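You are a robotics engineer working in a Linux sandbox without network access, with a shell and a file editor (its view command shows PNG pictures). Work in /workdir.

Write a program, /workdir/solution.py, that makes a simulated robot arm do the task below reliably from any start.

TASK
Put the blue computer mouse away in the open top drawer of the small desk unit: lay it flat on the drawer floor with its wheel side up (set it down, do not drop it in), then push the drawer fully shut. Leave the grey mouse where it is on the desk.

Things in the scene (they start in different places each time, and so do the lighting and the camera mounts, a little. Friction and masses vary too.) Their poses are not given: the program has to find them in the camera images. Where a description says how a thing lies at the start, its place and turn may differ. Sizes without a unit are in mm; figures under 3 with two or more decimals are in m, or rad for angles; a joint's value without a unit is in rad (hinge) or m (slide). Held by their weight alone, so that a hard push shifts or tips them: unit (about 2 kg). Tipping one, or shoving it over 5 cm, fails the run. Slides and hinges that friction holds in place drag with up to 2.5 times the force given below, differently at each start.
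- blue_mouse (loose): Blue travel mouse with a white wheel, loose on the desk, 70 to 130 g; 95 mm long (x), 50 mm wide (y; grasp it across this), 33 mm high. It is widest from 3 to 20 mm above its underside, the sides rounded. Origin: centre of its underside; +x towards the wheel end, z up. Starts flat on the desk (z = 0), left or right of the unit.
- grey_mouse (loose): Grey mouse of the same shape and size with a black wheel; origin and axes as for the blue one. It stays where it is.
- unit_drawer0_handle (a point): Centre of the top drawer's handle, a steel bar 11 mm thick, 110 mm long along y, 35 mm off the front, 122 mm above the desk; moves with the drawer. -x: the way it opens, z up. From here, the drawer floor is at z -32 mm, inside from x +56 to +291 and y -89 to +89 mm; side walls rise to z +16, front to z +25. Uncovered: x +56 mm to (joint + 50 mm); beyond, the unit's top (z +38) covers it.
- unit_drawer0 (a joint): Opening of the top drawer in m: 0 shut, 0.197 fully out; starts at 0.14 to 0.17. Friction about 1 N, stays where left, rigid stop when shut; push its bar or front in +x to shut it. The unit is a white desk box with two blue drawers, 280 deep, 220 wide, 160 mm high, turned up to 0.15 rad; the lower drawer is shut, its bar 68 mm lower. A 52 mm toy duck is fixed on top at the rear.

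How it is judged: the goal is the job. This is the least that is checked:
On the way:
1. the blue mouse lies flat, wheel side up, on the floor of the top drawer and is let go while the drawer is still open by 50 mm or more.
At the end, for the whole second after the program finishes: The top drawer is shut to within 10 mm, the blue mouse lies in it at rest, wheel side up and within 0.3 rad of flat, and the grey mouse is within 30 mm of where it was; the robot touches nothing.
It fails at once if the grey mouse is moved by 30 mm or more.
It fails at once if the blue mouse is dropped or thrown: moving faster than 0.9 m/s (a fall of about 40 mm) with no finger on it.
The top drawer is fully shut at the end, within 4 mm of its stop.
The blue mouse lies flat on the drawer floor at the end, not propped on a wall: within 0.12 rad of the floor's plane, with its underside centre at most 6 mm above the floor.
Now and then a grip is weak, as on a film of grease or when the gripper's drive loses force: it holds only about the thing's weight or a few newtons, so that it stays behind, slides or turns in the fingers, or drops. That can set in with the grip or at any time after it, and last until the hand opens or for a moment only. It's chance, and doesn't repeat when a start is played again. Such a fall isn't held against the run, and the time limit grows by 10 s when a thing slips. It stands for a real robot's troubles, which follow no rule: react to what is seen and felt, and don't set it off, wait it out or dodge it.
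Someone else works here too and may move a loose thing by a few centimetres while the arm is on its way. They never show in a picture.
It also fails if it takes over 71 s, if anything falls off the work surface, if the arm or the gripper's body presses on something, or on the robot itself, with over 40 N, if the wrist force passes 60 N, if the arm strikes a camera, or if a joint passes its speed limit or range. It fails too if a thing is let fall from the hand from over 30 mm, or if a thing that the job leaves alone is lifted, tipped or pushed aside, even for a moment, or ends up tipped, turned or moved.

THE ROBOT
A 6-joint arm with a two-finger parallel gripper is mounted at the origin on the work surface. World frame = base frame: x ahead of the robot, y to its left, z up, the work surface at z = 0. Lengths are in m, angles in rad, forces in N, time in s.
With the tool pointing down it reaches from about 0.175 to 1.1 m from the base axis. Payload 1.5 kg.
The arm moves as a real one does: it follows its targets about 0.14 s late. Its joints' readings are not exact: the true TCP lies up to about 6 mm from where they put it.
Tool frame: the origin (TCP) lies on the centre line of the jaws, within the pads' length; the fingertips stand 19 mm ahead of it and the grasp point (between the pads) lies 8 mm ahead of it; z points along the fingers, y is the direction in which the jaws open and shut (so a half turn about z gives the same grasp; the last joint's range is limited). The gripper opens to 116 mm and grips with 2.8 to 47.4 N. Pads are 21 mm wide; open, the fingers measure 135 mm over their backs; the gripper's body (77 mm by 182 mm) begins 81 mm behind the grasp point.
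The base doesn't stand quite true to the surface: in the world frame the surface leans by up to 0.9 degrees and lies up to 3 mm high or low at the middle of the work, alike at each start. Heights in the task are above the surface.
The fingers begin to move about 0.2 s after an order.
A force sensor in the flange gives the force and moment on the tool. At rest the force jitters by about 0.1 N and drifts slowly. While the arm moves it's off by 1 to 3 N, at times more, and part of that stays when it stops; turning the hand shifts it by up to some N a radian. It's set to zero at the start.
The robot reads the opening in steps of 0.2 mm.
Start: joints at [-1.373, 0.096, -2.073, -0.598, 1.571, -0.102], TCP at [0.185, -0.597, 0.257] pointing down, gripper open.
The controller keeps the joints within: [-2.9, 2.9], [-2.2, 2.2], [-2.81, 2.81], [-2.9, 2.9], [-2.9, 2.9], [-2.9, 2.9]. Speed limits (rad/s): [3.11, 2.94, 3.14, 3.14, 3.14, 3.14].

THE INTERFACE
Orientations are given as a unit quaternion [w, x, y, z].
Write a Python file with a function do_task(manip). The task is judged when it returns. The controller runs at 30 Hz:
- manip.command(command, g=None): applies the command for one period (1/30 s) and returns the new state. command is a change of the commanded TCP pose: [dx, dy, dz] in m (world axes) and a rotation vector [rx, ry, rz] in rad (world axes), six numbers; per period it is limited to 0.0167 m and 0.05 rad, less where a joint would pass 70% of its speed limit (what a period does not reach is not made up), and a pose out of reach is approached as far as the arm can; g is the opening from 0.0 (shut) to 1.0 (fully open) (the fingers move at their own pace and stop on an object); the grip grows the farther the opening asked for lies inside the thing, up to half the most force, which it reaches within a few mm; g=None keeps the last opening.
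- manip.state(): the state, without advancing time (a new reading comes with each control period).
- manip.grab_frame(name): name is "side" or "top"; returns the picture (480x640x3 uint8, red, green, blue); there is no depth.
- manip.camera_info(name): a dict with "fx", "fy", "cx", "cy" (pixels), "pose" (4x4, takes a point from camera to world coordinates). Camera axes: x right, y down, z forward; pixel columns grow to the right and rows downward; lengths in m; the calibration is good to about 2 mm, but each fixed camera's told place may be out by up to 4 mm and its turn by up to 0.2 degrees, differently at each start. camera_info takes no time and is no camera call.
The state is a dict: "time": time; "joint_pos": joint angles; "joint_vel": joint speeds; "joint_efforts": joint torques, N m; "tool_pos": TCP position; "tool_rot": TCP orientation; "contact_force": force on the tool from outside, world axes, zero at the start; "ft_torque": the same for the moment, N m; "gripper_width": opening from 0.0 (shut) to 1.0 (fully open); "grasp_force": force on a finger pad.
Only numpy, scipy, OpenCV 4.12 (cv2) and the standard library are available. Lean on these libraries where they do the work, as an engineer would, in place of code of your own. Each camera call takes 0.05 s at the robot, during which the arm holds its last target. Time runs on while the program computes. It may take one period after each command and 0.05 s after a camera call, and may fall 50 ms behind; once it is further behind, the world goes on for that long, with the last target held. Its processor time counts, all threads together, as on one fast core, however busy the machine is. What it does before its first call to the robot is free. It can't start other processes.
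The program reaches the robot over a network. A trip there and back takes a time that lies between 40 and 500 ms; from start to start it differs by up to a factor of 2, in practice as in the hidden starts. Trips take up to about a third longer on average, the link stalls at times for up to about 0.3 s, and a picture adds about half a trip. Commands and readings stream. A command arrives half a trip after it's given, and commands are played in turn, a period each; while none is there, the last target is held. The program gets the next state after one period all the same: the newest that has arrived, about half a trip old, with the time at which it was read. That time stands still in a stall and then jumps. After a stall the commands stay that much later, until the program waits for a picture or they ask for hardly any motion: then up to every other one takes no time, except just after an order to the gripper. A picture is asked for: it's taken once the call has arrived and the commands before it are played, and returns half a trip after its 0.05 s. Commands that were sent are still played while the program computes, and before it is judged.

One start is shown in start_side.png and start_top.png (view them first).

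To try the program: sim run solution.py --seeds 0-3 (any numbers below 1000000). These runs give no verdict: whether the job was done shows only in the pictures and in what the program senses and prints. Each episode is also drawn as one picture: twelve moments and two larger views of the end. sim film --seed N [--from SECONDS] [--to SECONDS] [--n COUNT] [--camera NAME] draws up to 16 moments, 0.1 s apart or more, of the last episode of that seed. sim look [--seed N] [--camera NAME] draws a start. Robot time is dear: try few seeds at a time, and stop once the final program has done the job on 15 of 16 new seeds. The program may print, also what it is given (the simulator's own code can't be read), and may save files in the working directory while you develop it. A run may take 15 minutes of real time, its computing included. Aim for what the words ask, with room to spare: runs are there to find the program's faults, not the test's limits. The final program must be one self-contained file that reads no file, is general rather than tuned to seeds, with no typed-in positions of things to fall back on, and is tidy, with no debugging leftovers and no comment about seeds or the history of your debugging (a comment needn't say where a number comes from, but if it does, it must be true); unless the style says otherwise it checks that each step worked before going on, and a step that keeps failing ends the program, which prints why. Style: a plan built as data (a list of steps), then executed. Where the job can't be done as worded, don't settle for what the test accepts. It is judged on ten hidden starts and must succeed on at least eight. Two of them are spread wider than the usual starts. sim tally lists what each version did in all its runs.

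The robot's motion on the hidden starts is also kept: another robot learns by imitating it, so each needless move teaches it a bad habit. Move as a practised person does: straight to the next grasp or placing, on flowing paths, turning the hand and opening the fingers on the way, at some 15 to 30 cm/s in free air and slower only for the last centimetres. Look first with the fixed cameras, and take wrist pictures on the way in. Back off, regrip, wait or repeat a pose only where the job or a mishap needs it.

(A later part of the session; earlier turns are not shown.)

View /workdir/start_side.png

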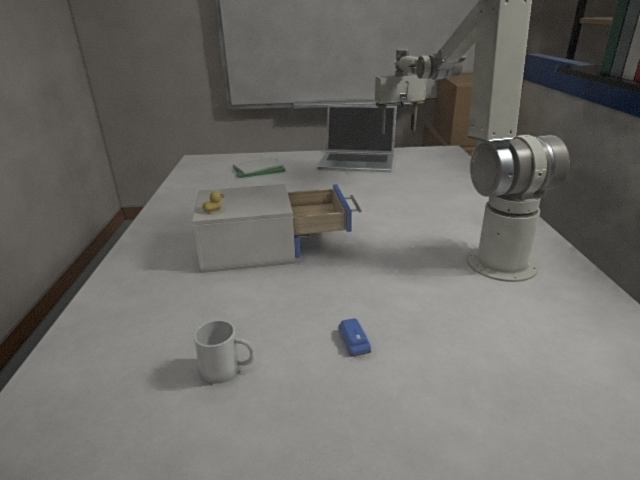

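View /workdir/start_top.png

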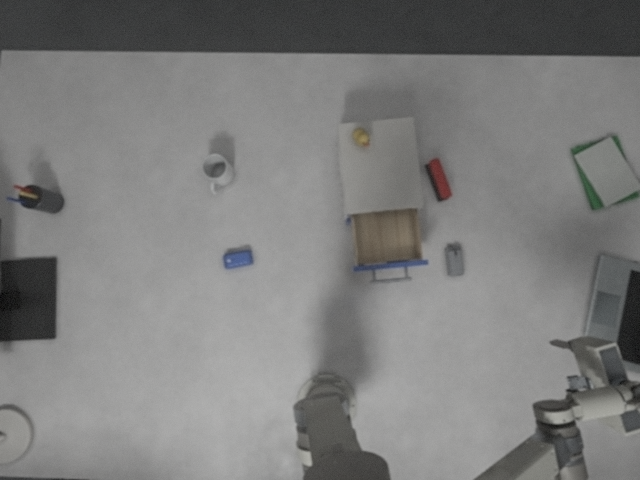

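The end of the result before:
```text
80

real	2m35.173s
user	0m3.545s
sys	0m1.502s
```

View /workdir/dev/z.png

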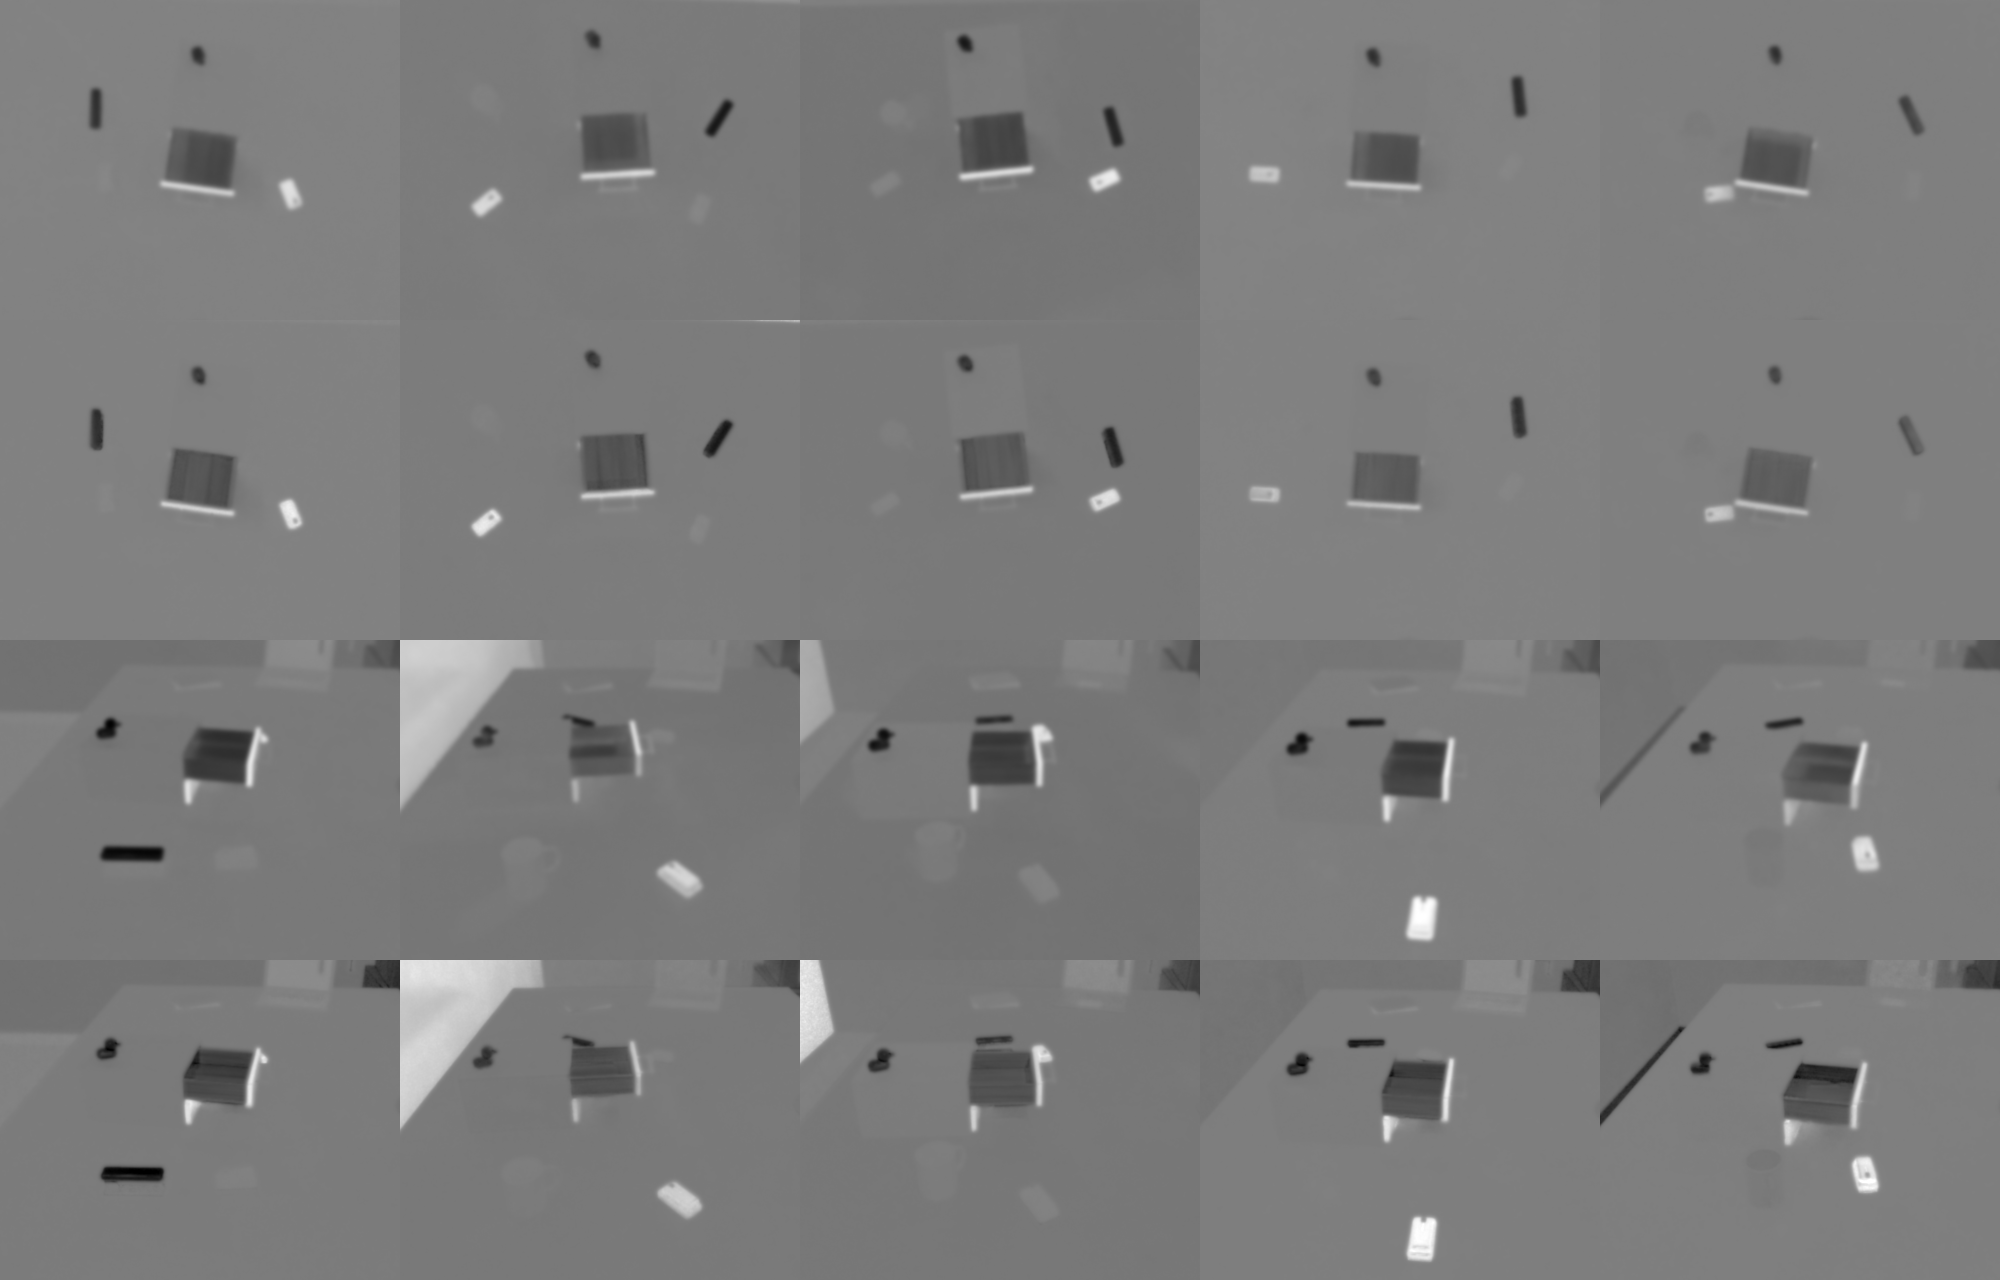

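```bash
cd /workdir/dev; cat > per.py <<'E'
import cv2
import numpy as np
from scipy.ndimage import map_coordinates
from scipy.optimize import least_squares
from scipy.spatial.transform import Rotation

def box(x, y, z):
    return np.array([(a, b, c) for a in x for b in y for c in z], float)

def rounded(x0, x1, half, r, heights):
    return np.vstack([box((x0 + a, x1 - a), (b - half, half - b), heights)
                      for a, b in ((0, r), (.3 * r, .3 * r), (r, 0))])

MOUSE = np.vstack([rounded(-.0475, .0475, .025, .007, (.004, .018)),
                   rounded(-.036, .036, .020, .007, (.031,))])
FRONT = box((.035, .050), (-.107, .107), (.147,))

def frame(x, y, z=0., yaw=0., pitch=0.):
    T = np.eye(4)
    T[:3, :3] = Rotation.from_euler("ZY", [yaw, pitch]).as_matrix()
    T[:3, 3] = x, y, z
    return T

def apply(T, points):
    return np.asarray(points) @ T[:3, :3].T + T[:3, 3]

class View:
    def __init__(self, info, image):
        self.pose = np.asarray(info["pose"])
        self.focal = np.array([info["fx"], info["fy"]])
        self.centre = np.array([info["cx"], info["cy"]])
        self.image = image
        blue = image[..., 2].astype(np.float32) - image[..., 0]
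        self.blue = cv2.GaussianBlur(blue - np.median(blue[::8, ::8]), (0, 0), .6)

    def project(self, points):
        p = (points - self.pose[:3, 3]) @ self.pose[:3, :3]
        return p[..., :2] / p[..., 2:] * self.focal + self.centre

    def on_plane(self, pixels, z):
        ray = np.c_[(pixels - self.centre) / self.focal, np.ones(len(pixels))] @ self.pose[:3, :3].T
        return self.pose[:3, 3] + ray * (z - self.pose[2, 3]) / ray[:, 2:]

    def sample(self, pixels):
        return map_coordinates(self.blue, [pixels[..., 1], pixels[..., 0]], order=1, mode="nearest")

    def fit(self, model, place, guess, reaches=(5, 3, 2)):
        p = np.array(guess, float)
        for reach in reaches:
            uv = self.project(apply(place(p), model))
            hull = cv2.convexHull(uv.astype(np.float32), returnPoints=False)[:, 0]
            a, b = hull, np.roll(hull, -1)
            side = uv[b] - uv[a]
            length = np.linalg.norm(side, axis=1)
            ends = np.cumsum(length)
            s = np.arange(.5, ends[-1], 1.)
            k = np.searchsorted(ends, s)
            w = ((ends[k] - s) / length[k])[:, None]
            normal = side[k, ::-1] * (1, -1) / length[k, None]
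            outline = lambda uv: w * uv[a[k]] + (1 - w) * uv[b[k]]
            steps = np.arange(-reach, reach + .1, .25)
            rays = outline(uv)[:, None] + steps[:, None] * normal[:, None]
            inner = self.sample(rays - normal[:, None])
            fall = inner - self.sample(rays + normal[:, None])
            best = fall.argmax(1)
            rows = np.arange(len(best))
            good = (fall[rows, best] > 8) & (inner[rows, best] > 15) & (best > 0) & (best < len(steps) - 1)
            if good.sum() < 15:
                return p, 0.
            edge = rays[rows, best]
            miss = lambda q: np.sum((outline(self.project(apply(place(q), model))) - edge) * normal, 1)[good]
            result = least_squares(miss, p, loss="cauchy", f_scale=.7, x_scale="jac", max_nfev=6)
            p = result.x
        self.dbg=(outline(self.project(apply(place(p), model))),edge[good],result.fun)
        return p, np.sum(np.abs(result.fun) < 1.2) / len(s)

def find_front(view):
    cell = .004
    x, y = np.meshgrid(np.arange(.2, .9, cell), np.arange(-.45, .45, cell), indexing="ij")
    plan = view.sample(view.project(np.dstack([x, y, np.full_like(x, .147)])))
    plan = np.clip(plan, -25, 35)
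    u, v = np.meshgrid(np.arange(-16, 17) * cell, np.arange(-36, 37) * cell, indexing="ij")
    best = (-1,)
    for yaw in np.arange(-.35, .36, .07):
        along, across = u * np.cos(yaw) + v * np.sin(yaw), v * np.cos(yaw) - u * np.sin(yaw)
        template = ((abs(along) < .009) & (abs(across) < .107)).astype(np.float32)
        template[(along > .012) & (abs(across) < .095)] = -.6
        _, score, _, (j, i) = cv2.minMaxLoc(cv2.matchTemplate(plan, template, cv2.TM_CCOEFF_NORMED))
        best = max(best, (score, x[i + 16, 0] - .0425 * np.cos(yaw), y[0, j + 36] - .0425 * np.sin(yaw), yaw))
    p, q = view.fit(FRONT, lambda p: frame(p[0], p[1], 0, p[2]), best[1:], (3, 2))
    return p, q, best[0]

def opening(view, T):
    x, y = np.meshgrid(np.arange(.08, .28, .001), np.linspace(-.07, .07, 15), indexing="ij")
    wood = -view.sample(view.project(apply(T, np.dstack([x, y, np.full_like(x, .152)])))).mean(1)
    return x[3 + np.argmax(wood[:-6] - wood[6:]), 0] - .05

def find_mouse(view, T):
    mask = (view.blue > 22).astype(np.uint8)
    panel = view.project(apply(T, box((.029, .056), (-.112, .112), (.085, .147))))
    cv2.fillConvexPoly(mask, cv2.convexHull(np.round(panel).astype(np.int32)), 0)
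    out=[]
    for c in cv2.findContours(mask, cv2.RETR_EXTERNAL, cv2.CHAIN_APPROX_NONE)[0]:
        if not 150 < cv2.contourArea(c) < 2500: continue
        w = view.on_plane(c[:, 0], .018)[:, :2]
        (x, y), (a, b), ang = cv2.minAreaRect(w.astype(np.float32))
        if not(.15<x<.9 and abs(y)<.65): continue
        yaw = np.radians(ang) + (np.pi / 2 if b > a else 0)
        out.append(view.fit(MOUSE, lambda p: frame(p[0], p[1], 0, p[2]), (x, y, yaw)))
    return max(out,key=lambda r:r[1])
E
cat > t1.py <<'E'
from per import *
import pickle,time,glob
np.set_printoptions(precision=4,suppress=True,linewidth=200)
D=[pickle.load(open('s%d.pkl'%i,'rb')) for i in range(20)]
def clear(T,m):
    g=np.array([(a,b,0) for a in np.linspace(-.0385,.0385,9) for b in np.linspace(-.091,.091,19)])
    P=apply(np.linalg.inv(T)@frame(m[0],m[1],0,m[2]),g)
    return np.hypot(np.maximum(.035-P[:,0],0),np.maximum(abs(P[:,1])-.108,0)).min()
for i,d in enumerate(D):
    t=time.process_time()
    v=View(d['top_info'],d['top']);p,q,s=find_front(v);T=frame(p[0],p[1],0,p[2]);o=opening(v,T);m,qm=find_mouse(v,T)
    t=time.process_time()-t
    sv=View(d['side_info'],d['side']); m2,q2=sv.fit(MOUSE, lambda p: frame(p[0], p[1], 0, p[2]),m)
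    print(i,p,'%.2f %.2f open %.3f'%(q,s,o),m,'%.2f'%qm,m2-m,'%.2f t=%.3f clear %.3f'%(q2,t,clear(T,m)))
info=dict(D[0]['top_info']);info['pose']=np.mean([d['top_info']['pose'] for d in D],0)
R=[]
for f in sorted(glob.glob('looks/*')):
    v=View(info,cv2.imread(f)[...,::-1]);p,q,s=find_front(v);T=frame(p[0],p[1],0,p[2]);o=opening(v,T);m,qm=find_mouse(v,T)
    R.append((int(f[7:10]),clear(T,m),*apply(np.linalg.inv(T),[m[0],m[1],0])[:2],(m[2]-p[2]+1.57)%np.pi-1.57,q,s,o,qm,*m[:2],*p))
R=np.array(R);print(R[R[:,1].argsort()][:16]);print(R.min(0),R.max(0),sep='\n')
E
python3 t1.py
```

```text
0 [ 0.4506  0.0257 -0.1473] 1.00 0.92 open 0.165 [0.5622 0.3876 2.6069] 0.60 [-0.0033 -0.0008 -0.2102] 0.46 t=0.111 clear 0.168
1 [ 0.4865 -0.0951  0.1379] 1.00 0.93 open 0.150 [ 0.45   -0.3621  1.0819] 0.64 [ 0.0023 -0.0084  0.1272] 0.49 t=0.097 clear 0.147
2 [ 0.4576  0.0262 -0.1217] 1.00 0.95 open 0.158 [ 0.4976 -0.285   0.4308] 0.80 [ 0.0059 -0.005  -0.0196] 0.32 t=0.087 clear 0.098
3 [ 0.4536 -0.0401  0.0303] 0.95 0.94 open 0.142 [0.3681 0.3813 3.0852] 0.54 [ 0.0024  0.0004 -0.0086] 0.46 t=0.094 clear 0.235
4 [ 0.4466  0.0487 -0.1297] 1.00 0.93 open 0.158 [0.4739 0.4655 2.8285] 0.65 [-0.0005 -0.0014  0.1064] 0.54 t=0.085 clear 0.216
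5 [ 0.5056 -0.0178 -0.068 ] 1.00 0.93 open 0.142 [0.5688 0.4158 2.5153] 0.58 [-0.0023 -0.001   0.0576] 0.49 t=0.076 clear 0.232
6 [ 0.4564  0.0897 -0.0361] 0.99 0.92 open 0.169 [ 0.4347 -0.3533  2.4593] 0.47 [-0.0007 -0.0094 -0.3483] 0.73 t=0.075 clear 0.240
7 [ 0.506   0.0655 -0.0817] 0.98 0.93 open 0.150 [ 0.477  -0.248   1.5232] 0.58 [ 0.0009 -0.0185  0.1327] 0.61 t=0.083 clear 0.165
8 [ 0.496  -0.0474  0.0872] 1.00 0.90 open 0.166 [0.4518 0.3537 2.3055] 0.51 [-0.003  -0.0046 -0.1574] 0.50 t=0.075 clear 0.230
9 [0.5059 0.0238 0.0823] 1.00 0.91 open 0.163 [ 0.5352 -0.3232  1.9684] 0.82 [-0.0011  0.0053 -0.1319] 0.76 t=0.086 clear 0.175
10 [ 0.4349 -0.0812 -0.1096] 1.00 0.91 open 0.155 [0.4025 0.3712 2.0127] 0.62 [-0.0025  0.002  -0.0545] 0.50 t=0.074 clear 0.311
11 [ 0.4673  0.0916 -0.1413] 0.99 0.92 open 0.144 [0.454  0.3756 0.0195] 0.50 [ 0.0083 -0.0011 -0.129 ] 0.46 t=0.074 clear 0.095
12 [ 0.5051  0.0599 -0.0957] 1.00 0.93 open 0.152 [ 0.5877 -0.3326  2.3955] 0.75 [ 0.0041 -0.0097 -0.038 ] 0.67 t=0.092 clear 0.179
13 [ 0.4612  0.0728 -0.0702] 0.99 0.95 open 0.143 [0.551  0.4558 1.4947] 0.81 [-0.0036  0.0042  0.0708] 0.43 t=0.086 clear 0.241
14 [0.426  0.0309 0.1127] 1.00 0.95 open 0.158 [ 0.5807 -0.4005  0.0233] 0.66 [ 0.0036 -0.0147 -0.1067] 0.85 t=0.062 clear 0.244
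15 [ 0.444   0.1219 -0.1338] 0.99 0.89 open 0.158 [0.4741 0.2917 1.6398] 0.58 [-0.0019 -0.0039 -0.006 ] 0.65 t=0.071 clear 0.030
16 [ 0.4614 -0.097  -0.0493] 1.00 0.93 open 0.159 [ 0.5749 -0.3823  0.3643] 0.63 [0. 0. 0.] 0.00 t=0.083 clear 0.073
17 [ 0.4775  0.0123 -0.0362] 0.99 0.92 open 0.147 [ 0.4147 -0.4205  2.4323] 0.67 [-0.0002 -0.0269 -0.1783] 0.71 t=0.072 clear 0.238
18 [ 0.4843  0.0414 -0.1284] 0.97 0.91 open 0.169 [ 0.4224 -0.3329  0.5378] 0.67 [-0.0021 -0.0041  0.3056] 0.68 t=0.090 clear 0.191
19 [ 0.4162  0.1654 -0.1293] 1.00 0.94 open 0.148 [ 0.5161 -0.191   2.1301] 0.60 [0. 0. 0.] 0.21 t=0.085 clear 0.145
[[157.       0.       0.1134   0.1749  -1.1182   1.       0.8798   0.15     0.7045   0.6276   0.2689   0.4987   0.1051  -0.0918]
 [174.       0.       0.1026   0.1365   0.4013   0.9074   0.8493   0.144    0.5      0.5027   0.2678   0.3993   0.1319  -0.0056]
 [146.       0.0019  -0.0284  -0.1802  -1.0084   1.       0.9113   0.169    0.8636   0.4318  -0.1723   0.468    0.0065  -0.0427]
 [120.       0.0053  -0.0172  -0.1787  -0.0948   0.9875   0.8757   0.156    0.5618   0.4792  -0.2903   0.4842  -0.1109   0.0686]
 [161.       0.0055   0.0067  -0.1626  -1.4513   0.9      0.8632   0.156    0.6136   0.4817  -0.2098   0.4843  -0.0471  -0.057 ]
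 [163.       0.0059  -0.0023  -0.1626  -1.4556   0.9937   0.8498   0.148    0.7727   0.5293  -0.242    0.5119  -0.0803   0.121 ]
 [101.       0.0088  -0.0146  -0.2005  -0.0305   1.       0.909    0.153    0.6364   0.4694  -0.2211   0.4795  -0.0203   0.0228]
 [141.       0.0121   0.0205  -0.2178  -0.5488   1.       0.9245   0.159    0.8876   0.4146  -0.2414   0.4136  -0.0226  -0.0896]
 [128.       0.0382   0.033    0.2039  -0.9031   0.6562   0.9026   0.145    0.6517   0.5305   0.3139   0.4975   0.11     0.    ]
 [119.       0.0398   0.1182  -0.2428  -0.6771   1.       0.9316   0.166    0.7955   0.5197  -0.2727   0.4256  -0.0196  -0.0975]
 [126.       0.0464   0.0125  -0.1925   1.5566   1.       0.9007   0.144    0.5568   0.5709  -0.2406   0.5268  -0.0528   0.1657]
 [160.       0.051    0.0772   0.2111   1.416    0.9193   0.9242   0.161    0.7079   0.5335   0.3255   0.464    0.1118   0.0357]
 [164.       0.0517   0.0173   0.2455  -0.5543   1.       0.9055   0.146    0.5682   0.5158   0.2616   0.4741   0.019   -0.0998]
 [118.       0.054   -0.0604   0.224    0.9523   1.       0.9109   0.158    0.5843   0.4552   0.3636   0.5052   0.1371  -0.046 ]
 [162.       0.0541  -0.0217  -0.2383   0.2652   1.       0.9538   0.14     0.7444   0.4376  -0.3261   0.4426  -0.0869   0.0699]
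 [125.       0.0577   0.0197  -0.2581   0.5022   1.       0.9453   0.146    0.7978   0.4693  -0.2542   0.4657   0.0047  -0.0623]]
[100.       0.      -0.18   -51.6411  -1.4992   0.5563   0.8493   0.033    0.4556   0.3167  -0.4993  -2.6223 -60.1498  -0.1501]
[179.      59.9343   0.2061  60.1403   1.5566   1.       0.9538   0.169    0.9326   0.6276   0.4539   5.956   51.9063   0.1688]
```

```bash
cd /workdir/dev; cat > t2.py <<'E'
from per import *
import pickle,time,glob
D=[pickle.load(open('s%d.pkl'%i,'rb')) for i in range(20)]
def tile(v):
    o,e,_=v.dbg; c=o.mean(0).astype(int)-32;k=6
    im=cv2.resize(v.image[c[1]:c[1]+64,c[0]:c[0]+64,::-1],None,fx=k,fy=k,interpolation=cv2.INTER_CUBIC)
    for P,col in((o,(0,255,0)),(e,(0,0,255))):
        for p in P: cv2.circle(im,tuple(np.round((p-c+.5)*k-.5).astype(int).tolist()),1,col,-1)
    return im
a=[];b=[]
for i in (0,3,8,11,13):
    d=D[i];v=View(d['top_info'],d['top']);p,q,s=find_front(v);T=frame(p[0],p[1],0,p[2]);m,qm=find_mouse(v,T);a.append(tile(v))
    sv=View(d['side_info'],d['side']); m2,q2=sv.fit(MOUSE, lambda p: frame(p[0], p[1], 0, p[2]),m);b.append(tile(sv))
c=[cv2.resize(cv2.imread('looks/t%d.png'%s)[120:320,200:440],(384,320)) for s in(157,174,146,120,128)]
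cv2.imwrite('z.png',np.vstack([np.hstack(a),np.hstack(b),np.hstack(c)]))
E
python3 t2.py
```

View /workdir/dev/z.png

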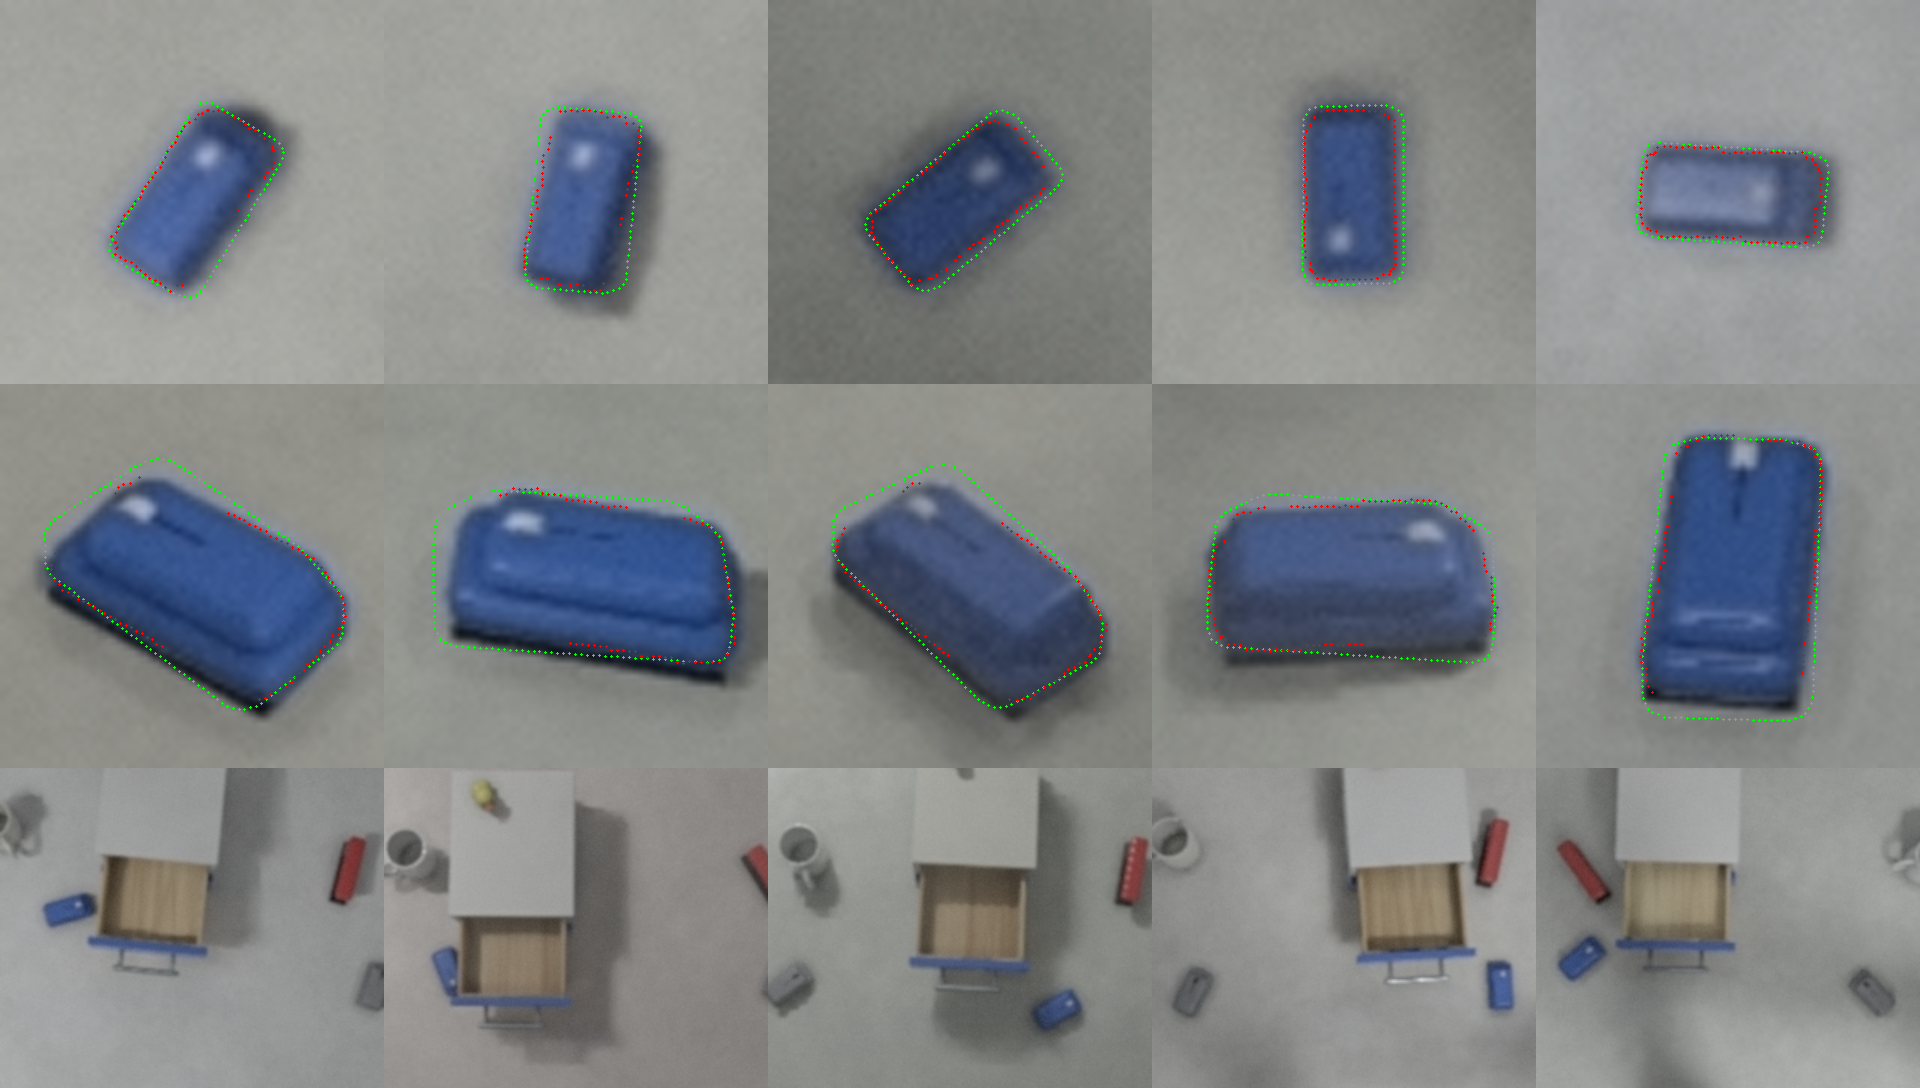

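```bash
cd /workdir/dev; cat > t3.py <<'E'
import per
from per import *
import pickle
from scipy.optimize import minimize
np.set_printoptions(precision=4,suppress=True,linewidth=200)
D=[pickle.load(open('s%d.pkl'%i,'rb')) for i in range(20)]
def model(q):
    L,W,z0,z1,l,w,z2=q
    return np.vstack([rounded(-L,L,W,.007,(z0,z1)),rounded(-l,l,w,.007,(z2,))])
pl=lambda p: frame(p[0], p[1], 0, p[2])
V=[]
for d in D:
    v=View(d['top_info'],d['top']);p,q,s=find_front(v);m,qm=find_mouse(v,pl(p))
    V.append((v,View(d['side_info'],d['side']),m))
def run(q,show=False):
    M=model(q);c=0
    for v,sv,m in V:
        a,qa=v.fit(M,pl,m,(3,2)); c+=np.mean(np.minimum(v.dbg[2]**2,2))+1-qa
        if m[1]>0 or show:
            b,qb=sv.fit(M,pl,a,(6,3,2)); c+=np.mean(np.minimum(sv.dbg[2]**2,2))+1-qb
        if show: print(a,b-a,'%.2f %.2f'%(qa,qb))
    return c
q=np.array([.045,.023,.006,.018,.034,.018,.030]);best=run(q)
for step in(.002,.002,.001,.001,.0005):
    for i in range(7):
        for s in(-1,1):
            r=q.copy();r[i]+=s*step;c=run(r)
            if c<best: best,q=c,r;break
    print(best,q)
run(q,True)
E
time python3 t3.py
cat > probe2.py <<'E'
import numpy as np, cv2, pickle, time
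from scipy.spatial.transform import Rotation as R
def do_task(m):
    log=[]; s=m.state(); p=s['tool_pos'].copy(); q=s['tool_rot']; yaw=2*np.arctan2(q[2],q[1])
    def cmd(d,g=None):
        nonlocal p
        p=p+d[:3]; s=m.command(d,g); log.append((s['time'],*p,*s['tool_pos'],*s['contact_force'],s['gripper_width'],s['grasp_force'])); return s
    def go(t,y,T,g=None):
        nonlocal yaw
        n=int(T*30);u=np.linspace(0,1,n+1);u=np.diff(3*u**2-2*u**3);d=np.r_[t-p,0,0,y-yaw];yaw=y
        for k in u: s=cmd(d*k,g)
    def touch(x,y):
        go(np.array([x,y,.035]),yaw,.7)
        for i in range(12): s=cmd(np.zeros(6))
        f0=s['contact_force'][2]
        for i in range(70):
            s=cmd(np.array([0,0,-.0005,0,0,0]))
            if s['contact_force'][2]-f0>3: break
        z=s['tool_pos'][2]
        for i in range(8): s=cmd(np.zeros(6))
        print('touch',x,y,'tipz',z-.019,s['tool_pos']-p,s['contact_force'][2]-f0)
        go(np.array([x,y,.1]),yaw,.5)
    go(np.array([.33,-.33,.1]),0,1.6,.7); touch(.33,-.33)
    go(np.array([.3,0,.14]),0,1.5); go(np.array([.3,.3,.1]),0,1.5); touch(.3,.3)
    d={n:m.grab_frame(n) for n in('top','side')}; d.update({n+'_info':m.camera_info(n) for n in('top','side')}); d['s']=m.state()
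    for i in range(30): cmd(np.zeros(6),0)
    d['log']=np.array(log)
    f='/workdir/dev/p_%d.pkl'%int(time.time()*1e6); pickle.dump(d,open(f,'wb'))
E
cd ..; sim run dev/probe2.py --seeds 1-4
```

```text
4.609215861008298 [0.045 0.023 0.008 0.016 0.036 0.018 0.03 ]
4.609215861008298 [0.045 0.023 0.008 0.016 0.036 0.018 0.03 ]
4.504968543413162 [0.045 0.023 0.008 0.015 0.036 0.018 0.03 ]
4.504968543413162 [0.045 0.023 0.008 0.015 0.036 0.018 0.03 ]
4.4057273027178105 [0.045  0.023  0.0075 0.015  0.036  0.018  0.03  ]
[0.5636 0.3902 2.5407] [-0.0067  0.0004  0.0025] 1.00 1.00
[ 0.4497 -0.3651  1.0338] [ 0.0027 -0.0133  0.0224] 1.00 0.78
[ 0.4981 -0.2852  0.3936] [0.0017 0.0038 0.024 ] 1.00 0.33
[0.369  0.3823 2.9275] [-0.0021  0.0007 -0.0005] 1.00 0.98
[0.473  0.4646 2.9209] [0.0015 0.0043 0.0145] 0.99 0.97
[0.5693 0.4195 2.5549] [ 0.0008 -0.0012  0.0104] 0.96 1.00
[ 0.4344 -0.3503  2.3115] [-0.0008 -0.0064 -0.0172] 0.96 1.00
[ 0.4749 -0.2506  1.4469] [ 0.0033 -0.0115  0.0421] 1.00 0.95
[0.4513 0.3567 2.2887] [-0.0033 -0.0031 -0.0113] 1.00 1.00
[ 0.5342 -0.322   1.962 ] [-0.0004  0.0075 -0.006 ] 0.99 0.81
[0.401  0.3729 2.0709] [-0.0015  0.006   0.0139] 1.00 0.98
[0.454  0.3771 0.0221] [ 0.0085 -0.0025  0.0329] 1.00 0.98
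[ 0.5875 -0.3308  2.4724] [ 0.0073 -0.0149  0.0559] 1.00 0.68
[0.5511 0.4569 1.4999] [-0.0042 -0.0003  0.0013] 1.00 0.97
[ 0.5804 -0.3994  0.0983] [ 0.0041 -0.0124 -0.0651] 1.00 1.00
[0.4739 0.2938 1.6976] [-0.002  -0.0018  0.01  ] 0.96 1.00
seed 1: stopped at 3.45 s: the force at the wrist passed 60 N (3.45 s)
  peaks (forces smoothed over 0.04 s; joint_speed as a share of its limit): {'wrist_N': 64.19, 'joint_speed': 0.25}
seed 2: stopped at 3.43 s: the force at the wrist passed 60 N (3.43 s)
  peaks (forces smoothed over 0.04 s; joint_speed as a share of its limit): {'wrist_N': 62.29, 'joint_speed': 0.24}
seed 3: stopped at 3.42 s: the force at the wrist passed 60 N (3.42 s)
  peaks (forces smoothed over 0.04 s; joint_speed as a share of its limit): {'wrist_N': 61.52, 'joint_speed': 0.25}
seed 4: stopped at 3.42 s: the force at the wrist passed 60 N (3.42 s)
  peaks (forces smoothed over 0.04 s; joint_speed as a share of its limit): {'wrist_N': 61.62, 'joint_speed': 0.25}
seed 1 drawn, picture: /workdir/pics/film_24_1.png
seed 2 drawn, picture: /workdir/pics/film_24_2.png
seed 3 drawn, picture: /workdir/pics/film_24_3.png
seed 4 drawn, picture: /workdir/pics/film_24_4.png
4 run
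Traceback (most recent call last):
  File "/workdir/dev/t3.py", line 30, in <module>
    run(q,True)
    ~~~^^^^^^^^
  File "/workdir/dev/t3.py", line 20, in run
    b,qb=sv.fit(M,pl,a,(6,3,2)); c+=np.mean(np.minimum(sv.dbg[2]**2,2))+1-qb
                                                       ^^^^^^
AttributeError: 'View' object has no attribute 'dbg'

real	0m44.360s
user	0m44.490s
sys	0m0.470s
```

```bash
cd /workdir; cat > dev/probe2.py <<'E'
import numpy as np, cv2, pickle, time
def do_task(m):
    log=[]; s=m.state(); p=s['tool_pos'].copy(); q=s['tool_rot']; yaw=2*np.arctan2(q[2],q[1])
    def cmd(d,g=None):
        nonlocal p
        p=p+d[:3]; s=m.command(d,g); log.append((s['time'],*p,*s['tool_pos'],*s['contact_force'],s['gripper_width'],s['grasp_force'])); return s
    def go(t,y,T,g=None):
        nonlocal yaw
        n=int(T*30);u=np.linspace(0,1,n+1);u=np.diff(3*u**2-2*u**3);d=np.r_[t-p,0,0,y-yaw];yaw=y
        for k in u: s=cmd(d*k,g)
    def touch(x,y,T):
        go(np.array([x,y,.1]),0,T,.6)
        go(np.array([x,y,.033]),yaw,.7)
        for i in range(12): s=cmd(np.zeros(6))
        f0=s['contact_force'][2]
        for i in range(200):
            s=cmd(np.array([0,0,-.00012,0,0,0]))
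            if s['contact_force'][2]-f0>1.5: break
        z=s['tool_pos'][2]
        print('touch',x,y,'tipz %.4f'%(z-.019),s['tool_pos']-p,s['contact_force'][2]-f0,s['tool_rot'])
        if x==.33:
            for i in range(8): s=cmd(np.zeros(6))
            print(s['contact_force'][2]-f0,s['tool_pos']-p,s['tool_pos'][2]-z)
        go(np.array([x,y,.1]),yaw,.7)
    touch(.33,-.33,1.6);touch(.42,-.45,.8);go(np.array([.3,-.25,.1]),0,1);touch(.3,0,1.2);touch(.32,.25,1.2);touch(.56,.22,1.2);touch(.55,.48,1.2)
    go(np.array([.52,.25,.1]),0,1.2)
    for i in range(10): cmd(np.zeros(6))
    d={n:m.grab_frame(n) for n in('top','side')}; d.update({n+'_info':m.camera_info(n) for n in('top','side')}); d['s']=m.state()
    for i in range(40): cmd(np.zeros(6),0)
    d['log']=np.array(log)
    pickle.dump(d,open('/workdir/dev/p.pkl','wb'))
E
sim run dev/probe2.py --seeds 10
```

```text
seed 10: ran (46.79 s)
  peaks (forces smoothed over 0.04 s; joint_speed as a share of its limit): {'wrist_N': 29.79, 'joint_speed': 0.37}
  printed:
    touch 0.33 -0.33 tipz 0.0095 [ 0.00014629 -0.00041658  0.00159506] 4.588178773712601 [7.60564027e-05 9.99999994e-01 7.19954654e-05 4.43949969e-05]
    23.783956225456304 [ 0.00018539 -0.00053995  0.00145922] -0.00013583742516036154
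    touch 0.42 -0.45 tipz 0.0115 [-0.00032895 -0.0001131   0.00130884] 4.837267127129725 [-2.27993005e-04  9.99999955e-01  7.97399174e-06 -1.93956910e-04]
    touch 0.3 0 tipz 0.0060 [ 0.02947233 -0.00749603  0.00903601] 2.6175344200682353 [-3.00110288e-03  9.99936509e-01 -5.11850568e-05 -1.08613621e-02]
    touch 0.32 0.25 tipz 0.0042 [ 0.02910354 -0.00760273  0.00890438] 5.582276121928608 [-2.86814633e-03  9.99934105e-01 -1.46036097e-04 -1.11147870e-02]
    touch 0.56 0.22 tipz 0.0057 [ 0.02953058 -0.007203    0.00958147] 3.8923444535640743 [-3.07348410e-03  9.99938395e-01  2.00741445e-04 -1.06639667e-02]
    touch 0.55 0.48 tipz 0.0042 [ 0.02950162 -0.00695262  0.00937072] 1.5822359396667798 [-3.17420303e-03  9.99938856e-01  2.97510602e-04 -1.05886899e-02]
seed 10 drawn, picture: /workdir/pics/film_25_10.png
1 run
```

```bash
cd /workdir/dev; python3 - <<'E'
import pickle,numpy as np,cv2
np.set_printoptions(precision=4,suppress=True,linewidth=200)
d=pickle.load(open('p.pkl','rb'));L=d['log'];print(d['s'])
print(L[:75:3])
i=np.argmax(L[:,9]>2);print(L[i-8:i+16])
k=np.where((L[:,2]>-.26)&(L[:,2]<0.001))[0];print(L[k[0]:k[0]+75:3]); print(L[-42::2,[0,10,11]].T)
cv2.imwrite('z.png',np.vstack([np.hstack([d['top'],d['side']]),cv2.resize(d['side'][60:380,150:576],(1280,960))])[...,::-1])
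E
```

View /workdir/dev/z.png

```text
{'time': 44.0833, 'joint_pos': array([ 0.3051,  0.3166, -2.2078, -0.9346,  1.5832,  0.3043]), 'joint_vel': array([ 0.0008,  0.002 , -0.0087, -0.0002,  0.0022, -0.0006]), 'joint_efforts': array([ -8.5056, -42.1331,   4.3467,  -4.0616,  -0.5981,  -0.4826]), 'tool_pos': array([0.5496, 0.243 , 0.1082]), 'tool_rot': array([-0.0031,  0.9999,  0.0003, -0.0109]), 'contact_force': array([ 0.8437, -1.8075, -0.3062]), 'ft_torque': array([ 0.0641, -0.025 ,  0.08  ]), 'grasp_force': 0.0, 'gripper_width': 0.5998707119462162}
[[ 0.      0.1852 -0.5962  0.2565  0.1851 -0.5965  0.2567  0.      0.      0.      0.9993  0.    ]
 [ 0.1     0.1879 -0.5913  0.2536  0.1851 -0.5965  0.2567  0.1324  0.0208 -0.0157  0.9993  0.    ]
 [ 0.2     0.1934 -0.5812  0.2476  0.1851 -0.5965  0.2567  0.0645 -0.0124 -0.2349  0.9993  0.    ]
 [ 0.3     0.2013 -0.5666  0.2391  0.187  -0.5948  0.2558 -0.9754 -0.8156  0.6459  0.9624  0.    ]
 [ 0.4     0.2112 -0.5485  0.2284  0.1923 -0.5853  0.2501 -0.7639 -1.1429  0.3704  0.8593  0.    ]
 [ 0.5     0.2226 -0.5274  0.2161  0.1999 -0.5707  0.2414  0.0779 -0.9272  1.7367  0.7473  0.    ]
 [ 0.6     0.2352 -0.5043  0.2025  0.2097 -0.5532  0.2312 -0.4589 -0.6114  0.7497  0.6382  0.    ]
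 [ 0.7     0.2485 -0.4799  0.1881  0.2211 -0.5328  0.2192  0.9139 -0.8282 -0.6024  0.6043  0.    ]
 [ 0.8     0.2621 -0.4549  0.1734  0.2336 -0.5101  0.2058 -1.1115 -0.9754 -0.8315  0.5999  0.    ]
 [ 0.9     0.2755 -0.4302  0.1589  0.2469 -0.4859  0.1916 -0.3852 -0.4811 -0.0802  0.5999  0.    ]
 [ 1.      0.2883 -0.4066  0.145   0.2605 -0.4611  0.177   0.5116 -1.726  -0.8269  0.5999  0.    ]
 [ 1.1     0.3002 -0.3848  0.1322  0.2741 -0.4368  0.1642  0.8218 -1.4861 -0.4151  0.5999  0.    ]
 [ 1.2     0.3107 -0.3656  0.1209  0.2874 -0.4136  0.1519  0.4863 -0.6791 -0.2546  0.5999  0.    ]
 [ 1.3     0.3193 -0.3497  0.1116  0.2994 -0.3916  0.139   1.7789 -1.4355  0.6344  0.5999  0.    ]
 [ 1.4     0.3256 -0.3381  0.1047  0.31   -0.3719  0.1272 -0.0123 -1.8016 -0.16    0.5999  0.    ]
 [ 1.5     0.3293 -0.3313  0.1008  0.3187 -0.3555  0.1174  1.1032 -1.7521 -0.1378  0.5999  0.    ]
 [ 1.6     0.33   -0.33    0.0996  0.3252 -0.3432  0.11    0.5488 -2.0225 -0.2559  0.5999  0.    ]
 [ 1.7     0.33   -0.33    0.0936  0.3289 -0.3353  0.1049  1.3627 -1.894   0.6328  0.5999  0.    ]
 [ 1.8     0.33   -0.33    0.0826  0.3303 -0.3325  0.1017  1.0085 -1.5138  0.8229  0.5999  0.    ]
 [ 1.9     0.33   -0.33    0.0689  0.3309 -0.3326  0.0965  0.6436 -1.0833  0.5613  0.5999  0.    ]
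 [ 2.      0.33   -0.33    0.0548  0.3308 -0.3325  0.0859  0.3564 -1.6832  0.0501  0.5999  0.    ]
 [ 2.1     0.33   -0.33    0.0426  0.3305 -0.3321  0.0723  0.9068 -1.6096  0.1444  0.5999  0.    ]
 [ 2.2     0.33   -0.33    0.0347  0.3302 -0.3316  0.058   1.2041 -2.8737  0.0998  0.5999  0.    ]
 [ 2.3     0.33   -0.33    0.033   0.3294 -0.3306  0.045   0.8238 -2.6336 -0.2951  0.5999  0.    ]
 [ 2.4     0.33   -0.33    0.033   0.3285 -0.3294  0.036   0.8467 -1.6803 -0.5684  0.5999  0.    ]]
[[  4.1      0.33    -0.33     0.0278   0.3301  -0.3304   0.0294   0.9964  -1.7258   0.1392   0.5999   0.    ]
 [  4.1333   0.33    -0.33     0.0277   0.3301  -0.3304   0.0293   1.0352  -1.6061  -0.0383   0.5999   0.    ]
 [  4.1667   0.33    -0.33     0.0276   0.3301  -0.3304   0.0292   0.8766  -1.6984   0.4772   0.5999   0.    ]
 [  4.2      0.33    -0.33     0.0275   0.3301  -0.3304   0.029    0.7552  -1.8525   0.2201   0.5999   0.    ]
 [  4.2333   0.33    -0.33     0.0274   0.3301  -0.3304   0.0289   0.6223  -1.7487   0.3025   0.5999   0.    ]
 [  4.2667   0.33    -0.33     0.0272   0.3301  -0.3304   0.0288   0.9687  -1.7227   0.2742   0.5999   0.    ]
 [  4.3      0.33    -0.33     0.0271   0.3301  -0.3304   0.0287   0.7809  -1.6926   0.4821   0.5999   0.    ]
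 [  4.3333   0.33    -0.33     0.027    0.3301  -0.3304   0.0286   0.6435  -1.5017   0.3519   0.5999   0.0013]
 [  4.3667   0.33    -0.33     0.0269   0.3301  -0.3304   0.0285  -0.771    0.635    4.4437   0.5999   2.1789]
 [  4.4      0.33    -0.33     0.0269   0.3302  -0.3304   0.0284  -2.9303   4.1877   9.9719   0.5999   4.8273]
 [  4.4333   0.33    -0.33     0.0269   0.3302  -0.3305   0.0284  -4.8624   6.7365  14.0922   0.5999   7.0117]
 [  4.4667   0.33    -0.33     0.0269   0.3302  -0.3305   0.0284  -6.6313   9.0128  17.569    0.5999   8.5405]
 [  4.5      0.33    -0.33     0.0269   0.3302  -0.3305   0.0284  -7.9263  10.8623  19.956    0.5984   9.893 ]
 [  4.5333   0.33    -0.33     0.0269   0.3302  -0.3305   0.0283  -8.9353  11.7881  21.8006   0.5984  10.8889]
 [  4.5667   0.33    -0.33     0.0269   0.3302  -0.3305   0.0283  -9.5602  12.9277  22.8881   0.5984  11.4727]
 [  4.6      0.33    -0.33     0.0269   0.3302  -0.3305   0.0283  -9.6104  13.2206  23.5002   0.5984  11.7098]
 [  4.6333   0.33    -0.33     0.0269   0.3302  -0.3305   0.0283  -9.8356  13.3396  23.6395   0.5984  11.7546]
 [  4.6667   0.33    -0.33     0.0274   0.3302  -0.3305   0.0283  -9.7344  13.4355  23.6191   0.5984  11.7333]
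 [  4.7      0.33    -0.33     0.0287   0.3302  -0.3305   0.0283 -10.0427  13.0971  23.5423   0.5984  11.7078]
 [  4.7333   0.33    -0.33     0.0309   0.3302  -0.3305   0.0283  -9.8144  13.2615  23.6331   0.5984  11.706 ]
 [  4.7667   0.33    -0.33     0.0338   0.3302  -0.3305   0.0283  -9.9737  13.2791  23.3523   0.5984  11.6997]
 [  4.8      0.33    -0.33     0.0373   0.3302  -0.3305   0.0283 -10.0081  13.2341  23.5592   0.5984  11.6993]
 [  4.8333   0.33    -0.33     0.0414   0.3302  -0.3305   0.0283 -10.1547  13.4323  23.872    0.5984  11.6939]
 [  4.8667   0.33    -0.33     0.0458   0.3302  -0.3305   0.0285  -4.2285   3.6628   3.6446   0.5984   2.4031]]
[[ 9.8667  0.3058 -0.2597  0.1     0.3321 -0.3091  0.1009  0.1254 -1.7902  0.211   0.5999  0.    ]
 [ 9.9667  0.3004 -0.2507  0.1     0.3174 -0.2844  0.1008  0.0103 -1.6887 -0.3242  0.5999  0.    ]
 [10.0667  0.3    -0.2478  0.1     0.3064 -0.2658  0.1008 -0.1399 -2.2394 -0.0794  0.5999  0.    ]
 [10.1667  0.3    -0.2369  0.1     0.3007 -0.2556  0.101   0.1827 -2.0101  0.2677  0.5999  0.    ]
 [10.2667  0.3    -0.2184  0.1     0.3001 -0.25    0.1013  0.078  -3.0319  0.2425  0.5999  0.    ]
 [10.3667  0.3    -0.1942  0.1     0.3007 -0.2395  0.1012  1.7447 -3.2711 -0.3202  0.5999  0.    ]
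 [10.4667  0.3    -0.166   0.1     0.3011 -0.2214  0.1012  1.1561 -3.9778 -0.389   0.5999  0.    ]
 [10.5667  0.3    -0.1354  0.1     0.3019 -0.1984  0.102   1.2731 -3.1936 -0.7102  0.5999  0.    ]
 [10.6667  0.3    -0.1043  0.1     0.3021 -0.1708  0.1021  0.2477 -3.0421 -0.5317  0.5999  0.    ]
 [10.7667  0.3    -0.0743  0.1     0.304  -0.1412  0.1023 -0.3765 -3.3209  0.7266  0.5999  0.    ]
 [10.8667  0.3    -0.0472  0.1     0.3111 -0.1132  0.1046 -0.4538 -2.3704  0.366   0.5999  0.    ]
 [10.9667  0.3    -0.0247  0.1     0.3184 -0.0856  0.107   1.6947 -0.9189 -0.559   0.5999  0.    ]
 [11.0667  0.3    -0.0086  0.1     0.3232 -0.0592  0.1084  0.2153 -1.951  -0.7752  0.5999  0.    ]
 [11.1667  0.3    -0.0006  0.1     0.3257 -0.0367  0.1092  1.1279 -1.7144  0.3778  0.5999  0.    ]
 [11.2667  0.3     0.      0.0983  0.3269 -0.0201  0.1097  0.8407 -1.5746  0.2311  0.5999  0.    ]
 [11.3667  0.3     0.      0.0904  0.3272 -0.011   0.1097  0.4549 -1.5676  0.0453  0.5999  0.    ]
 [11.4667  0.3     0.      0.0782  0.327  -0.0085  0.108   0.6867 -1.8472  0.1208  0.5999  0.    ]
 [11.5667  0.3     0.      0.0641  0.3295 -0.0088  0.1024  1.3738 -1.9645  0.9631  0.5999  0.    ]
 [11.6667  0.3     0.      0.0504  0.3312 -0.009   0.0911  0.2903 -1.496   0.0897  0.5999  0.    ]
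 [11.7667  0.3     0.      0.0394  0.3322 -0.009   0.0771  0.9583 -1.7056  0.1353  0.5999  0.    ]
 [11.8667  0.3     0.      0.0334  0.3319 -0.0089  0.0627  0.987  -2.0903  0.3965  0.5999  0.    ]
 [11.9667  0.3     0.      0.033   0.3305 -0.0086  0.0505  1.5948 -2.0482 -0.1607  0.5999  0.    ]
 [12.0667  0.3     0.      0.033   0.3288 -0.0082  0.043   0.7731 -1.2059 -0.6153  0.5999  0.    ]
 [12.1667  0.3     0.      0.033   0.3291 -0.0082  0.0415  0.9385 -2.2481  0.4048  0.5999  0.    ]
 [12.2667  0.3     0.      0.033   0.3302 -0.0082  0.0422  0.9619 -2.2206  0.2713  0.5999  0.    ]]
[[43.7333 44.1167 44.1833 44.25   44.3167 44.3833 44.45   44.5167 44.5833 44.65   44.7167 44.7833 44.85   44.9167 44.9833 45.05   45.1167 45.1833 45.25   45.3167 45.3833]
 [ 0.5999  0.5999  0.5999  0.5999  0.5999  0.5866  0.5306  0.4599  0.3847  0.311   0.2343  0.1592  0.084   0.0236  0.0059  0.0044  0.0044  0.0044  0.0044  0.0044  0.0044]
 [ 0.      0.      0.      0.      0.      0.      0.      0.      0.      0.      0.      0.      0.      0.      0.      0.      0.      0.      0.      0.      0.    ]]
```

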